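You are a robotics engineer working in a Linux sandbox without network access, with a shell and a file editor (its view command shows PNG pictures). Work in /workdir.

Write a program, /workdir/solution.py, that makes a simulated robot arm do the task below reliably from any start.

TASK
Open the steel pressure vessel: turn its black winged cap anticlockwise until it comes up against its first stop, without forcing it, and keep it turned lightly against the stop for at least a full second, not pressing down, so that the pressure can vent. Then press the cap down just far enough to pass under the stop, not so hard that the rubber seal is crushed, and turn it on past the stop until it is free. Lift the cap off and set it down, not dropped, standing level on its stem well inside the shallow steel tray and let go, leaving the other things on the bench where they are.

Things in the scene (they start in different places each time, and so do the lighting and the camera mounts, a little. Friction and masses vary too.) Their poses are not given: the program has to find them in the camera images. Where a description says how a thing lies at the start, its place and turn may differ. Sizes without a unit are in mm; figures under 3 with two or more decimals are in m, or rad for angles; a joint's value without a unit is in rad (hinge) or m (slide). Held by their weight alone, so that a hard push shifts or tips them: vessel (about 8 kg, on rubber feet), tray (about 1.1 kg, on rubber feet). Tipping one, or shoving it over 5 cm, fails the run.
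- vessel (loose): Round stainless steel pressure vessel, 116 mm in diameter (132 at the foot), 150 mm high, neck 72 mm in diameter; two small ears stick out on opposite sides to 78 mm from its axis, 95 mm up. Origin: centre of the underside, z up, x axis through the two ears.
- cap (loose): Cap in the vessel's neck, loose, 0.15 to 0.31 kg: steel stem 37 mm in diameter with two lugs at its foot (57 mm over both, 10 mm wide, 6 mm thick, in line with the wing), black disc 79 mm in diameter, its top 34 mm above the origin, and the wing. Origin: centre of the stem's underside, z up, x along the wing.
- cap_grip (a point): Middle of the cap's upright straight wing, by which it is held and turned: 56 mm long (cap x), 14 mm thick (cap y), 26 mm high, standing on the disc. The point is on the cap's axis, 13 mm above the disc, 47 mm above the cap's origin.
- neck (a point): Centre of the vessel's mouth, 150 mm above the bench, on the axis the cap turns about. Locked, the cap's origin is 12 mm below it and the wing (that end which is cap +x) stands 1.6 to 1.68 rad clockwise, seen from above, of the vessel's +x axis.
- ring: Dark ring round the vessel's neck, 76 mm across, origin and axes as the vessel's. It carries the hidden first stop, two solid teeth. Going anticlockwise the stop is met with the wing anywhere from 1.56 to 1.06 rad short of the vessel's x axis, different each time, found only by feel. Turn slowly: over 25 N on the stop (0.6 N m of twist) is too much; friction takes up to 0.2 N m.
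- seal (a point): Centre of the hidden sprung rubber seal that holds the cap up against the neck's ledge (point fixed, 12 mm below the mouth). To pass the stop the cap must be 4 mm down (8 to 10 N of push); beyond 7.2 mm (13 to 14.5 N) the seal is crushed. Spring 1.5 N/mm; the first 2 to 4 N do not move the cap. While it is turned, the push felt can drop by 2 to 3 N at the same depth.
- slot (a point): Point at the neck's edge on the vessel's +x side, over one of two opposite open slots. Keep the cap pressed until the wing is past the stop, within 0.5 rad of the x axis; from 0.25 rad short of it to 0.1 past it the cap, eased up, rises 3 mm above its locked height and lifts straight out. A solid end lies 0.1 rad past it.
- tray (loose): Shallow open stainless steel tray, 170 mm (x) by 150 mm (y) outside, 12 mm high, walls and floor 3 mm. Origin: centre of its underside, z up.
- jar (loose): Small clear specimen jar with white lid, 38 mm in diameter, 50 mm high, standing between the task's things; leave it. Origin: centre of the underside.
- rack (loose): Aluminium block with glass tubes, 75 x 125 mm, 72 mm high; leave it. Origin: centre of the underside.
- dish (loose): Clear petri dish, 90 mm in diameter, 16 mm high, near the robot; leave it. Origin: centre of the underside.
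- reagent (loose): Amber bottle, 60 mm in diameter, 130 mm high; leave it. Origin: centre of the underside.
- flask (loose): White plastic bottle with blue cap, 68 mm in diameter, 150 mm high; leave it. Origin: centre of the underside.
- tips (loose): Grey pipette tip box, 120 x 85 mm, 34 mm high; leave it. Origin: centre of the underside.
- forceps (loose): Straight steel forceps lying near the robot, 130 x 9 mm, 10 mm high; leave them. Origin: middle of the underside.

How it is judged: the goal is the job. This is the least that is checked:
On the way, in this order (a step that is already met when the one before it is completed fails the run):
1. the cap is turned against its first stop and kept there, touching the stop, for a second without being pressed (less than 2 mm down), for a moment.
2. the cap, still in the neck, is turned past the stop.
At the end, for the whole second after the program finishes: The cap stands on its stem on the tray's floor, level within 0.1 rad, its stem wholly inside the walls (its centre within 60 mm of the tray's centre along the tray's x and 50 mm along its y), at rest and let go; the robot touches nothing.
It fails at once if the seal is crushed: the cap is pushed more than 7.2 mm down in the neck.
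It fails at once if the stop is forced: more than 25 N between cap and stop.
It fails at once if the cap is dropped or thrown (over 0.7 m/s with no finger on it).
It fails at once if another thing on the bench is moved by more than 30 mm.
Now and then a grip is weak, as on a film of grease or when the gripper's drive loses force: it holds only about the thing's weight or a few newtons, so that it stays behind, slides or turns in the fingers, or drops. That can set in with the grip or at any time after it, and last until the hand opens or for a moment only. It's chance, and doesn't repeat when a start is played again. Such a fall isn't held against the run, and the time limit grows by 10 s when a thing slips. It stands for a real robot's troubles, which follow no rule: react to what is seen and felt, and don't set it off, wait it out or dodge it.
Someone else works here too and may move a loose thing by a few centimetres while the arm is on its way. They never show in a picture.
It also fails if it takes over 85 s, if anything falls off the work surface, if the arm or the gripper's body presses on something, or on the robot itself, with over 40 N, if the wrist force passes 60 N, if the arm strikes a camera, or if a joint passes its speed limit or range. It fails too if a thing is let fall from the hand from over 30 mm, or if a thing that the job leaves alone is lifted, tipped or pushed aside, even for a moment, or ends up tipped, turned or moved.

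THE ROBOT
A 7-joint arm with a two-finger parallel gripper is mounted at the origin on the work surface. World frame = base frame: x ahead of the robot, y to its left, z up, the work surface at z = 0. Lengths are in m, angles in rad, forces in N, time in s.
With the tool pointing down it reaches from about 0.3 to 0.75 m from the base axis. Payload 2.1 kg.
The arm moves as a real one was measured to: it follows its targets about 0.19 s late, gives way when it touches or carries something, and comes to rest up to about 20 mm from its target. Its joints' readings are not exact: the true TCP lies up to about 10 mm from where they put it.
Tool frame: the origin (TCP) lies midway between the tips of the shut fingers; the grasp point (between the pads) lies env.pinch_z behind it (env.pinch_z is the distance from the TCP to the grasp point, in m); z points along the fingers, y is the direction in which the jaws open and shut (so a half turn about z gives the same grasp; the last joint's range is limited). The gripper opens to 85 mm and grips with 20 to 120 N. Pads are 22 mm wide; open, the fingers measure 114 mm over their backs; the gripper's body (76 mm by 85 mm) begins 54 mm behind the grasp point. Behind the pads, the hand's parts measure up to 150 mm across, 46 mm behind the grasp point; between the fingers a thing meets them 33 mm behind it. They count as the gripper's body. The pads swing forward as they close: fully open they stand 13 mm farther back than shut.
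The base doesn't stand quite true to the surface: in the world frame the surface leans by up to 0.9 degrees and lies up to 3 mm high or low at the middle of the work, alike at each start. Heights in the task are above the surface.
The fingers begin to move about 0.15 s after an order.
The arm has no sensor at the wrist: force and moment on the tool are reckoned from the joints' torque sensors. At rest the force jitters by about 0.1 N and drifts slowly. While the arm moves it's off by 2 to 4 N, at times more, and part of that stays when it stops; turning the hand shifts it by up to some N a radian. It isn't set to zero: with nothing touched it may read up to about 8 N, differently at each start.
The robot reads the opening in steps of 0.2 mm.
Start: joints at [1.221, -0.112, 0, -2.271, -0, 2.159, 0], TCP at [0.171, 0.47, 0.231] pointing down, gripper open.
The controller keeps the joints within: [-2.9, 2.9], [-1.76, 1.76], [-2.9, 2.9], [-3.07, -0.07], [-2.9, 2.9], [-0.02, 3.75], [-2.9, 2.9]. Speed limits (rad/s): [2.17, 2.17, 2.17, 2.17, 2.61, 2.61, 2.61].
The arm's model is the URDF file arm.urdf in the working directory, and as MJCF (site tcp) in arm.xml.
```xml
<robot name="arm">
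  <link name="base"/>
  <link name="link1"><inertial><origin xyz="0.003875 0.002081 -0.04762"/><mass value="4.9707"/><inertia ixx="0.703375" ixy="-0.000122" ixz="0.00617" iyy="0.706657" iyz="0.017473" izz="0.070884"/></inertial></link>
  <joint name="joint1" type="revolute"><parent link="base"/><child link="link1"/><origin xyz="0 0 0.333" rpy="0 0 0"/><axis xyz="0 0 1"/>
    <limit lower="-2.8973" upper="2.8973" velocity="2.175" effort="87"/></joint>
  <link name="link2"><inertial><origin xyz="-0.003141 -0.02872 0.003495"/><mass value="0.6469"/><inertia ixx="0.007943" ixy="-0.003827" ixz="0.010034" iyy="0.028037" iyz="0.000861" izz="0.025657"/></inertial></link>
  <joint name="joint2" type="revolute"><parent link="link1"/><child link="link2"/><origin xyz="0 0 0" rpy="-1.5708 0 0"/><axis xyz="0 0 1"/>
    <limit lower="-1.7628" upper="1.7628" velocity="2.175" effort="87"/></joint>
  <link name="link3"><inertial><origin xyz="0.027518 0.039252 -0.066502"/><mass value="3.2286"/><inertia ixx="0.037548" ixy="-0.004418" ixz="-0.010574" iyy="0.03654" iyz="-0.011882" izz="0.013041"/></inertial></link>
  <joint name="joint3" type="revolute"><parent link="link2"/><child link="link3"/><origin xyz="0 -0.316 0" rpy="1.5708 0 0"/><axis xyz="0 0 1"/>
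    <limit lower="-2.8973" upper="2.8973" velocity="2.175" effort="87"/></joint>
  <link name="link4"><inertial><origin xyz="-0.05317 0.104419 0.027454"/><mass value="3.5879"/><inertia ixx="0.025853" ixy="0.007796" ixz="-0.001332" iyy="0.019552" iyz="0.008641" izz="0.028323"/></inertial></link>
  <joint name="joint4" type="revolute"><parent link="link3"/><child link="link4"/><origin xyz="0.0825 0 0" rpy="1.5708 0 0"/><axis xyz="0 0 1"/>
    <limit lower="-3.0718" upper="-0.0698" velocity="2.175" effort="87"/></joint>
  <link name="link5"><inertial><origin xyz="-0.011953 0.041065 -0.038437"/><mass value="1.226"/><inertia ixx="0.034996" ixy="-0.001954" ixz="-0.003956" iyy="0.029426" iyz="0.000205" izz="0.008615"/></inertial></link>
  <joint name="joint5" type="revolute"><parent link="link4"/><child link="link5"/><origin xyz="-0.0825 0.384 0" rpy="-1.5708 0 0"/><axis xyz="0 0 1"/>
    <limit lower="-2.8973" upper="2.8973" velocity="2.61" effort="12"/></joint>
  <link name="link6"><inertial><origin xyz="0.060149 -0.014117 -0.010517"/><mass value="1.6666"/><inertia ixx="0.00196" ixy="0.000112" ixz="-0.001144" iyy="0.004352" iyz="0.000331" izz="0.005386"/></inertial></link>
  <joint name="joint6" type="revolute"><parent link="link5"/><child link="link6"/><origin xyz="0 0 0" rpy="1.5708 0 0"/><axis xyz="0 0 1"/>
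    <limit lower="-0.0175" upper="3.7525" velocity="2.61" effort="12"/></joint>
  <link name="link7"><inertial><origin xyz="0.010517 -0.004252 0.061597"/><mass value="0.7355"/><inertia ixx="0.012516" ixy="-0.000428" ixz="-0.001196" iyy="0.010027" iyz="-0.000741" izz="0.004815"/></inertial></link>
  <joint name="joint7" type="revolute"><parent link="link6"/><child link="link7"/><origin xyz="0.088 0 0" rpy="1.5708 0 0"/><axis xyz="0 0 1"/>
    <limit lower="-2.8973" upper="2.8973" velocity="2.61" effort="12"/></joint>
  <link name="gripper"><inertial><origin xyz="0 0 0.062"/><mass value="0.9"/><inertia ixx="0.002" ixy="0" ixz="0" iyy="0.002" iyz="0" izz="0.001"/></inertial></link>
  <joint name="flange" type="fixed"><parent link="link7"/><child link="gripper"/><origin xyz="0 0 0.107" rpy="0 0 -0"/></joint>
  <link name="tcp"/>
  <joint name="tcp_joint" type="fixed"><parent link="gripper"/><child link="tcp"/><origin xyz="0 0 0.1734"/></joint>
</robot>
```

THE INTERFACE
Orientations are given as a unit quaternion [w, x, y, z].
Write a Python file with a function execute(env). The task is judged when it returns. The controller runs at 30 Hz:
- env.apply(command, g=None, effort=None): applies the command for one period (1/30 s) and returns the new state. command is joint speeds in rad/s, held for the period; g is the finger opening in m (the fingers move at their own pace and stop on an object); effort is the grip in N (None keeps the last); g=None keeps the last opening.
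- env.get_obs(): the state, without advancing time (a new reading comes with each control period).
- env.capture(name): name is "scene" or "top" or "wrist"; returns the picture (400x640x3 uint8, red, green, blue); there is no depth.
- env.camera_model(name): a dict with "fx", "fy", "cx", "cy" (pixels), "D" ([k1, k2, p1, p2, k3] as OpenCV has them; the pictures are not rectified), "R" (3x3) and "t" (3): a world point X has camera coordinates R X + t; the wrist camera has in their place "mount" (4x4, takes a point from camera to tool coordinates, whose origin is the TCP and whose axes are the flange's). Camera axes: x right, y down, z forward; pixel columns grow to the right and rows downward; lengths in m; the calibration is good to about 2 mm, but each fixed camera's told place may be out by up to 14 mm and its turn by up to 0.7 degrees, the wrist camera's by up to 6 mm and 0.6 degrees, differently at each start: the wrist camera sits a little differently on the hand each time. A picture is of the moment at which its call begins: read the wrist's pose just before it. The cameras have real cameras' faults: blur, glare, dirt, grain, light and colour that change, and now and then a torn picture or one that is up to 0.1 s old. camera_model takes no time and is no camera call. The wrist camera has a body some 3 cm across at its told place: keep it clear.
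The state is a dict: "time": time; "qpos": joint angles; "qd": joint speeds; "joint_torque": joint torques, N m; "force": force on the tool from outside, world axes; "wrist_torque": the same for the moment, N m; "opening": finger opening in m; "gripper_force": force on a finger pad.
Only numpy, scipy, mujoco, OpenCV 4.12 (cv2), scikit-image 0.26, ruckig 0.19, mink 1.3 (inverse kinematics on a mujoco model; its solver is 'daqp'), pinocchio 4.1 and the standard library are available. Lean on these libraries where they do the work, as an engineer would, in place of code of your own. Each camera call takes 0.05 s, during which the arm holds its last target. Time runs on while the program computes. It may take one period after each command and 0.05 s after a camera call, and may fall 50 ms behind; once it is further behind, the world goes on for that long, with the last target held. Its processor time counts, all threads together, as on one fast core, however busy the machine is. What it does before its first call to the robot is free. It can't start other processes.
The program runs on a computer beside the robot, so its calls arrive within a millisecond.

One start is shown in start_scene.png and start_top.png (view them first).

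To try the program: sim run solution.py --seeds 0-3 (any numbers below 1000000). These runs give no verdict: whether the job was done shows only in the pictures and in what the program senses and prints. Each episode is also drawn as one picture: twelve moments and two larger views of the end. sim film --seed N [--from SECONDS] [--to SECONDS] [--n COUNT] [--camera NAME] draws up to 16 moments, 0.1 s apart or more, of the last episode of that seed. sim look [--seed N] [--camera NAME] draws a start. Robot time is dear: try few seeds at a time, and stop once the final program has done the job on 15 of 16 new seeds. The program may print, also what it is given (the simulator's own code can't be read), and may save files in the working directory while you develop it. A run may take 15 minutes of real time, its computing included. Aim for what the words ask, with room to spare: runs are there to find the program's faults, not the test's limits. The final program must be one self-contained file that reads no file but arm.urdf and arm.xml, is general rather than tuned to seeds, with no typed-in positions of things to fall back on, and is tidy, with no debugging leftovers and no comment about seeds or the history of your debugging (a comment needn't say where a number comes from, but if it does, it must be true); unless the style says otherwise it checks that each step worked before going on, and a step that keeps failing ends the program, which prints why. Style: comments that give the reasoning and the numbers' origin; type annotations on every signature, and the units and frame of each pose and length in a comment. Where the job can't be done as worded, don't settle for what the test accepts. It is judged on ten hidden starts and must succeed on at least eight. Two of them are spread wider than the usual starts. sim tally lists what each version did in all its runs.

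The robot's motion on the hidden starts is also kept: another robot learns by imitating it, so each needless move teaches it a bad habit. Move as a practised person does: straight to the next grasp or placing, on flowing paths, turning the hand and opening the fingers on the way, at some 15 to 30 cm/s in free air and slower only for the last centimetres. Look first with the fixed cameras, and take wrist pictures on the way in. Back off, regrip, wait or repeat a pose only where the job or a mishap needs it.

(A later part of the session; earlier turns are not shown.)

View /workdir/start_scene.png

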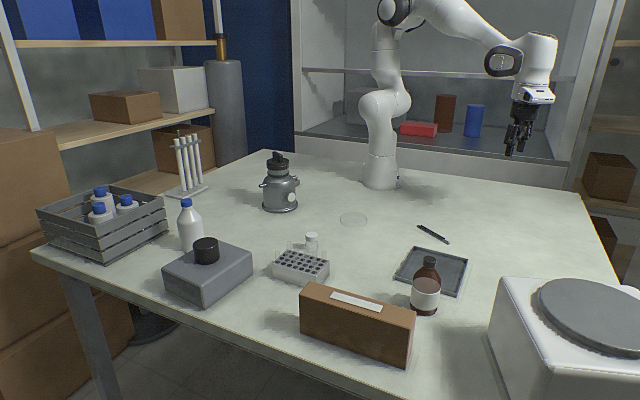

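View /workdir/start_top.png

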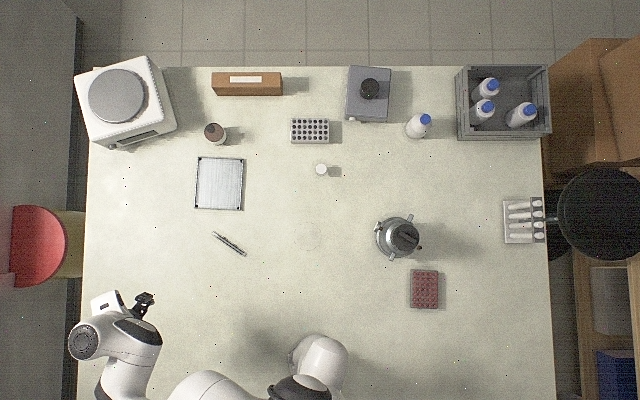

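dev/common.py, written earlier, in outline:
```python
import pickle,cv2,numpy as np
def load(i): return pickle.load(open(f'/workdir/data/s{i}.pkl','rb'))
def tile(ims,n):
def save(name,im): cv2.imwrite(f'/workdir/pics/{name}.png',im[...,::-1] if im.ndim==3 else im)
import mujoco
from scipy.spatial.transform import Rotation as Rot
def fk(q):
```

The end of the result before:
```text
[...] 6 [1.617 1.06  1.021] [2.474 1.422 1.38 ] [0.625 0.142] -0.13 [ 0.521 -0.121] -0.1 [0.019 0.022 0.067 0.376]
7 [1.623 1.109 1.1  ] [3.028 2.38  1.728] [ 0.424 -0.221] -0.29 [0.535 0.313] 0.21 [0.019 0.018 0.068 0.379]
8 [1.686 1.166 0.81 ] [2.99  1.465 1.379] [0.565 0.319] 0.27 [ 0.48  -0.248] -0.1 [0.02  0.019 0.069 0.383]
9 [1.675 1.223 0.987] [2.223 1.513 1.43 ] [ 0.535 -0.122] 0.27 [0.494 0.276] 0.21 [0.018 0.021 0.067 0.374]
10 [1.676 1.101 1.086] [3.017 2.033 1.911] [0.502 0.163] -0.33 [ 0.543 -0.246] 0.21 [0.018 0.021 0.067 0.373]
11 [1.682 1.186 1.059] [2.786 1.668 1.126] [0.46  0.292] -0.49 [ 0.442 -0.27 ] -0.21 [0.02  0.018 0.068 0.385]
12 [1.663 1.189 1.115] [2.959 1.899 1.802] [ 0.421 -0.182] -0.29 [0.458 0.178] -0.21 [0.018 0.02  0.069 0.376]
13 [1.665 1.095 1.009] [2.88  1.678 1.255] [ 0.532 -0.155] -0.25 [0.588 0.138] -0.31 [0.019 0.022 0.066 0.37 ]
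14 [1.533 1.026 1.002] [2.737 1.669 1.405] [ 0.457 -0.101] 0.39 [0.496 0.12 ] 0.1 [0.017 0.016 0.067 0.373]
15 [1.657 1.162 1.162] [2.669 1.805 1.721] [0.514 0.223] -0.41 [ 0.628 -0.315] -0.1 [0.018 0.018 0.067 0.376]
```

```bash
cd /workdir; cat > dev/tail.py <<'E'

import pickle as _pk, sys as _sys
_execute=execute; _J=[]
_init=Job.__init__
def _i(self,env): _J.append(self); _init(self,env)
Job.__init__=_i
_tag=['init']
def _wrap(n):
    f=getattr(Job,n)
    def g(self,*a,**k):
        _tag[0]=n; t=self.arm.time
        try: return f(self,*a,**k)
        except (Mishap,Failure) as e: print('  !',n,round(self.arm.time,1),e); raise
        finally: _T.append('%s %.1f'%(n,self.arm.time))
    setattr(Job,n,g)
_T=[]
for _n in 'approach grip vent unlock ease_up lift_out carry set_down let_go withdraw regain find_again'.split():
    if hasattr(Job,_n): _wrap(_n)
_ih=Job.in_hand; _H=[]
def _ih2(self,*a):
    r=_ih(self,*a); _H.append((self.arm.time,_tag[0],r)); return r
Job.in_hand=_ih2
class _Env:
    def __init__(s,e): s.e=e; s.log=[]; s.pics=[]; s.pinch_z=e.pinch_z; s.get_obs=e.get_obs; s.camera_model=e.camera_model
    def apply(s,c,g=None,f=None):
        o=s.e.apply(c,g,f); a=_J[0].arm; s.log.append(dict(o,tag=_tag[0],lead=a.lead,qt=a.target.copy(),lift=a.lift,pose=a.pose,cmd=c)); return o
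    def capture(s,n):
        o=s.e.get_obs(); im=s.e.capture(n); s.pics.append((_tag[0],n,o,im)); return im
def execute(env):
    e=_Env(env); np.set_printoptions(precision=4,suppress=True)
    key='%d'%(abs(env.camera_model('top')['t'][1])*1e7); print('KEY',key)
    try: _execute(e)
    finally:
        j=_J[0]; st={k:v for k,v in vars(j).items() if isinstance(v,(float,np.ndarray,bool))}
        print(' | '.join(_T))
        _pk.dump(dict(log=e.log,pics=[p[:3]+(cv2.imencode('.jpg',p[3],[1,97])[1],) for p in e.pics],H=_H,st=st,mount=j.wrist.mount,m={k:env.camera_model(k) for k in('wrist','top','scene')}),open('data/k%s.pkl'%key,'wb'))
E
cat > dev/go.py <<'E'
import sys,subprocess,re,os
extra=open(sys.argv[2]).read() if len(sys.argv)>2 else ''
open('dev/trial.py','w').write(open('solution.py').read()+open('dev/tail.py').read()+extra)
t=subprocess.run(['sim','run','dev/trial.py','--seeds',sys.argv[1]],capture_output=True,text=True); t=t.stdout+t.stderr
open('dev/runs.txt','a').write(t)
for s,k in re.findall(r'seed (\d+):.*?KEY (\d+)',t,re.S):
    if os.path.exists(f'data/k{k}.pkl'): os.rename(f'data/k{k}.pkl',f'data/r{s}.pkl')
print(re.sub(r' *printed:\n *KEY \d+\n| \(forces smoothed.*?limit\)','',t))
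E
cat > dev/pl.py <<'E'
import sys
from common import *
np.set_printoptions(precision=2,suppress=True,linewidth=200)
d=pickle.load(open(f'data/r{sys.argv[1]}.pkl','rb')); a,b=(float(x) for x in sys.argv[2:4]) if len(sys.argv)>3 else (0,999)
L=[l for l in d['log'] if a<l['time']<b]; A=lambda k:np.array([l[k] for l in L]); t=A('time'); P=A('pose'); st=d['st']
print({k:np.round(v,4).tolist() for k,v in st.items()})
P0=next((l['pose'] for l in d['log'] if l['tag']=='vent'),P[-1])
V=np.gradient(P,t,axis=0)
save('a',plot(t,[('vel',V[:,:3]),('p-p0 mm',np.clip((P-P0)[:,:3]*1e3,-8,8)),('yaw-ears',P[:,3]-st['ears']),('yawrate',np.clip(V[:,3],-.15,.15)),('F, lift',np.c_[A('force'),A('lift')]),('-Mz',-A('wrist_torque')[:,2]),('open,gf',np.c_[np.clip(A('opening')*1e3,0,50),A('gripper_force')]),('tilt mrad',np.array([fk(q)[1][:2,2] for q in A('qpos')])*1e3)],list(A('tag')),H=170))
print(' '.join(f"{h[0]:.1f}{h[1][0]}{None if h[2] is None else (h[2]*1e3).round(1)}" for h in d['H'] if a<h[0]<b))
W=[p for p in d['pics'] if p[1]=='wrist' and a<p[2]['time']<b]; o=[]
for k in np.unique(np.linspace(0,len(W)-1,20).astype(int)):
    im=cv2.resize(cv2.imdecode(W[k][3],1),None,fx=.5,fy=.5,interpolation=cv2.INTER_AREA); cv2.putText(im,'%s %.1f'%(W[k][0],W[k][2]['time']),(3,14),0,.5,(255,0,0)); o.append(im)
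save('b',tile(o,5))
E
python3 dev/go.py 3; python3 dev/pl.py 3
```

View /workdir/pics/a.png

```text
seed 3: stopped at 11.81 s: the program stopped with an error, or used up its computing time (11.81 s, 0.46 s of it while the program computed)
  peaks: {'wrist_N': 4.12, 'joint_speed': 0.35}
  printed:
    Traceback (most recent call last):
      File "/workdir/dev/trial.py", line 813, in execute
        try: _execute(e)
             ~~~~~~~~^^^
      File "/workdir/dev/trial.py", line 779, in execute
        Job(env).run()
        ~~~~~~~~~~~~^^
      File "/workdir/dev/trial.py", line 764, in run
        self.vent()
        ~~~~~~~~~^^
      File "/workdir/dev/trial.py", line 793, in g
        try: return f(self,*a,**k)
                    ~^^^^^^^^^^^^^
      File "/workdir/dev/trial.py", line 666, in vent
        arm.tick()
        ~~~~~~~~^^
      File "/workdir/dev/trial.py", line 497, in tick
        self.planner.calculate(self.path, trajectory)
        ~~~~~~~~~~~~~~~~~~~~~~^^^^^^^^^^^^^^^^^^^^^^^
    ValueError: -101 is not a valid Result.
    KEY 5422900
    approach 5.4 | grip 6.4 | vent 11.8
seed 3 drawn, picture: /workdir/pics/film_22_3.png
1 run

Traceback (most recent call last):
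  File "/workdir/dev/pl.py", line 6, in <module>
    print({k:np.round(v,4).tolist() for k,v in st.items()})
             ~~~~~~~~^^^^^
numpy._core._exceptions._UFuncOutputCastingError: Cannot cast ufunc 'multiply' output from dtype('float64') to dtype('bool') with casting rule 'same_kind'
```

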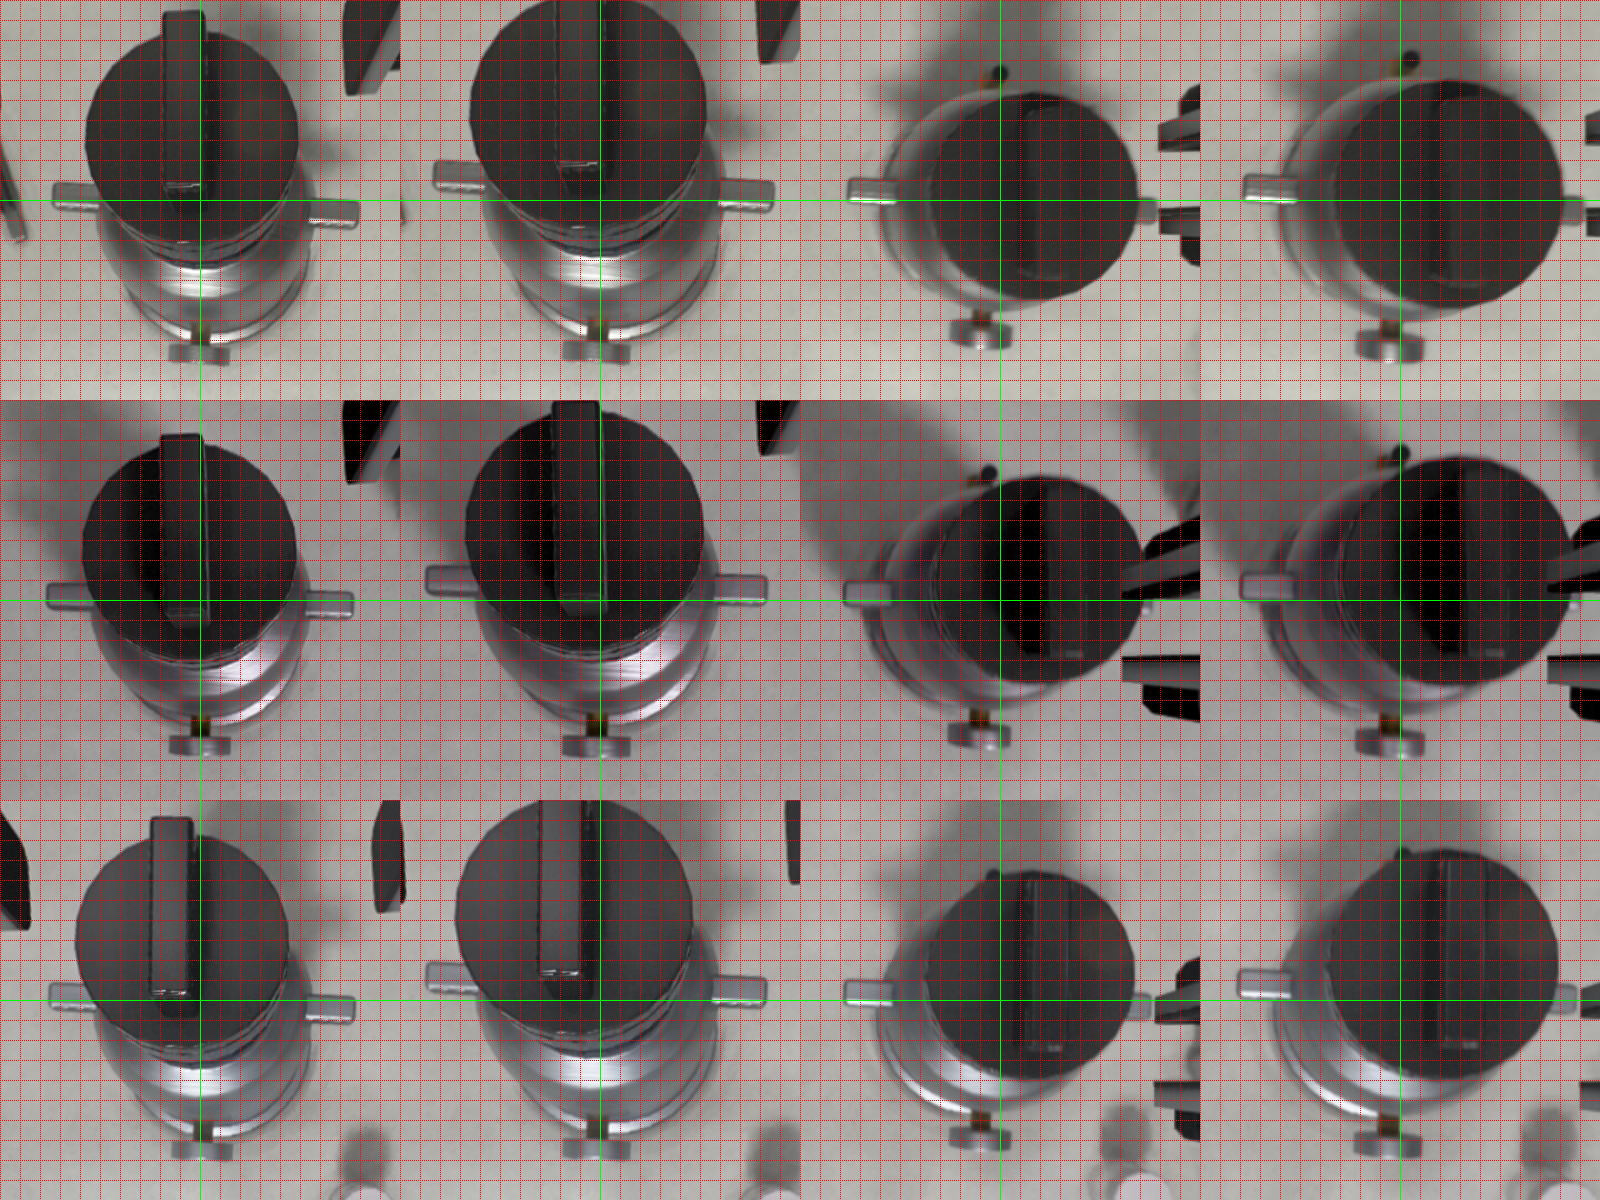

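```bash
cd /workdir; sed -i 's/np.round(v,4)/np.round(v*1.,4)/' dev/pl.py; python3 dev/pl.py 3
```

View /workdir/pics/a.png

View /workdir/pics/b.png

```text
{'disc': [0.5332, -0.28, 0.1727], 'ears': 0.1052, 'wing': -1.5168, 'tray': [0.5203, 0.1959, 0.0002], 'tray_yaw': -0.2094, 'first_sighting': [0.535, -0.281, 0.172], 'locked': [0.5325, -0.2792, 0.1722], 'held': [-0.0014, 0.0, 0.0041], 'in_neck': 1.0, 'idle_twist': -0.0745}
6.2g[-1.4  0.   4.1] 6.3g[-1.3  0.   4. ] 6.4g[-1.6  0.1  4.3]
```

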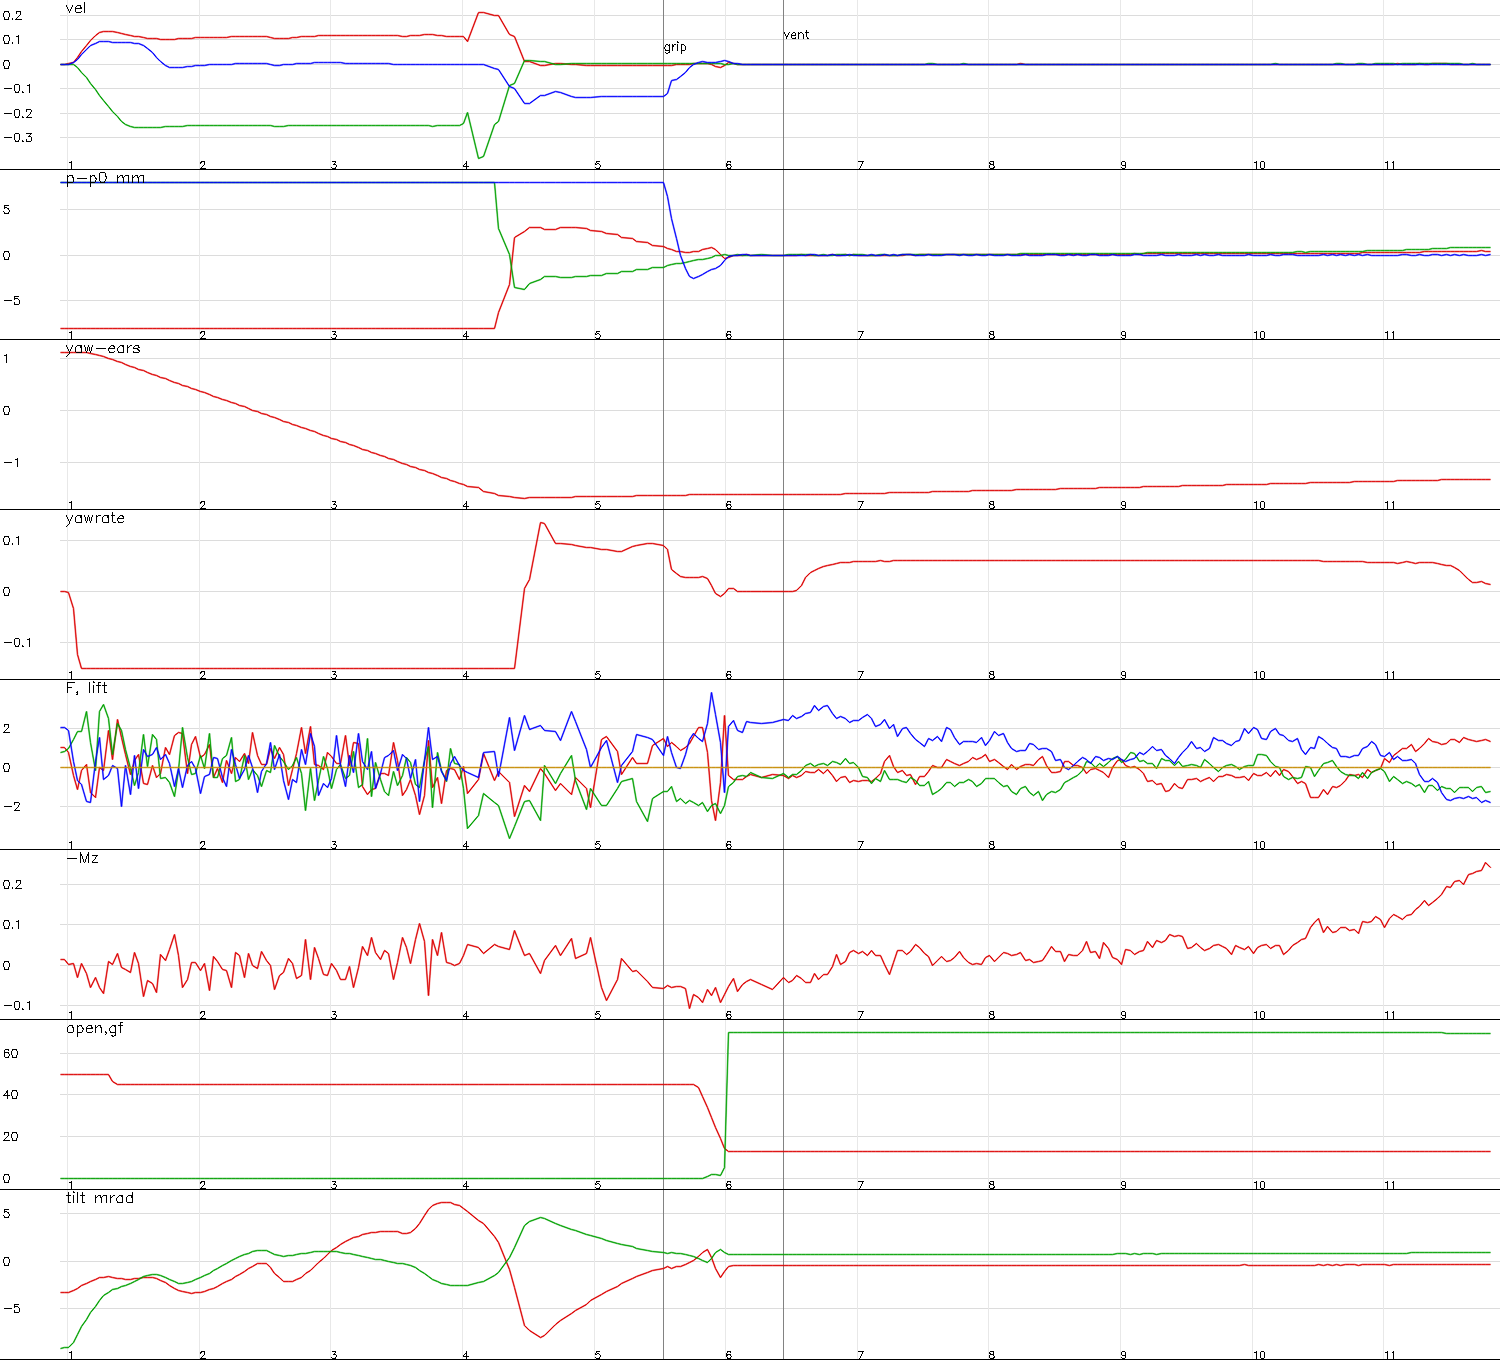

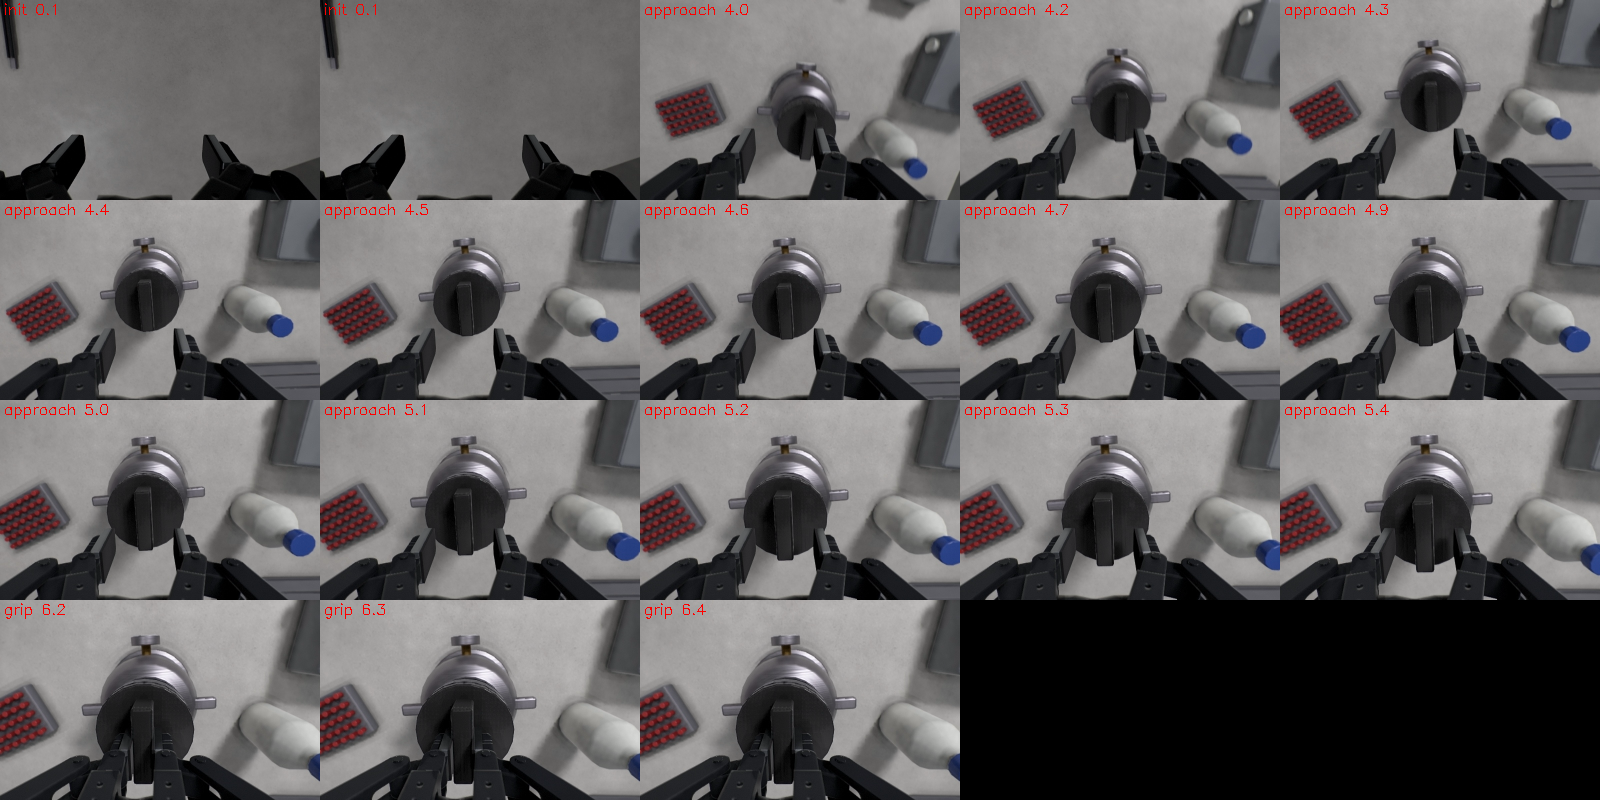

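```bash
cd /workdir; python3 - <<'E'
import sys; sys.path.insert(0,'dev')
from common import *
np.set_printoptions(precision=4,suppress=True,linewidth=200)
d=pickle.load(open('data/r3.pkl','rb'))
R=[(l['time'],'a',l['pose'][2],l['lead'][2],(fk(l['qpos'])[2]@l['qd'])[2]) for l in d['log']]+[(p[2]['time']+1e-6,'pic',fk(p[2]['qpos'])[0][2]) for p in d['pics']]
for r in sorted(R):
    if 5.1<r[0]<5.9: print(round(r[0],3),r[1],np.array(r[2:]))
d=pickle.load(open('data/e3.pkl','rb'))
L=d['log'][40:52]
for a,b in zip(L,L[1:]): print(round(b['time']-a['time'],3),((b['qpos']-a['qpos'])/b['qd'])[[0,6]])
E
```

```text
5.175 a [ 0.2127  0.2024 -0.0709]
5.208 a [ 0.2069  0.1983 -0.0699]
5.208 pic [0.2045]
5.292 a [ 0.2045  0.1942 -0.0737]
5.325 a [ 0.1988  0.1901 -0.0717]
5.325 pic [0.1965]
5.408 a [ 0.1965  0.1861 -0.0704]
5.442 a [ 0.1908  0.182  -0.0688]
5.442 pic [0.1884]
5.525 a [ 0.1884  0.1783 -0.0711]
5.558 a [ 0.1827  0.1767 -0.0689]
5.592 a [ 0.1804  0.1757 -0.0637]
5.625 a [ 0.1781  0.1751 -0.0538]
5.658 a [ 0.1762  0.175  -0.0343]
5.692 a [ 0.1748  0.1752 -0.014 ]
5.725 a [0.174  0.1754 0.0018]
5.758 a [0.1738 0.1757 0.008 ]
5.792 a [0.1739 0.1757 0.0093]
5.825 a [0.1742 0.1757 0.0085]
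5.858 a [0.1745 0.1757 0.0021]
5.892 a [0.1747 0.1757 0.0071]
0.033 [0.0325 0.0345]
0.033 [0.0327 0.0342]
0.033 [0.0328 0.0342]
0.033 [0.0329 0.0335]
0.083 [0.083  0.1024]
0.033 [0.0353 0.085 ]
0.033 [0.0351 0.0179]
0.033 [0.0339 0.0249]
0.033 [0.0333 0.0293]
0.033 [0.0327 0.0318]
0.033 [0.0325 0.033 ]
```

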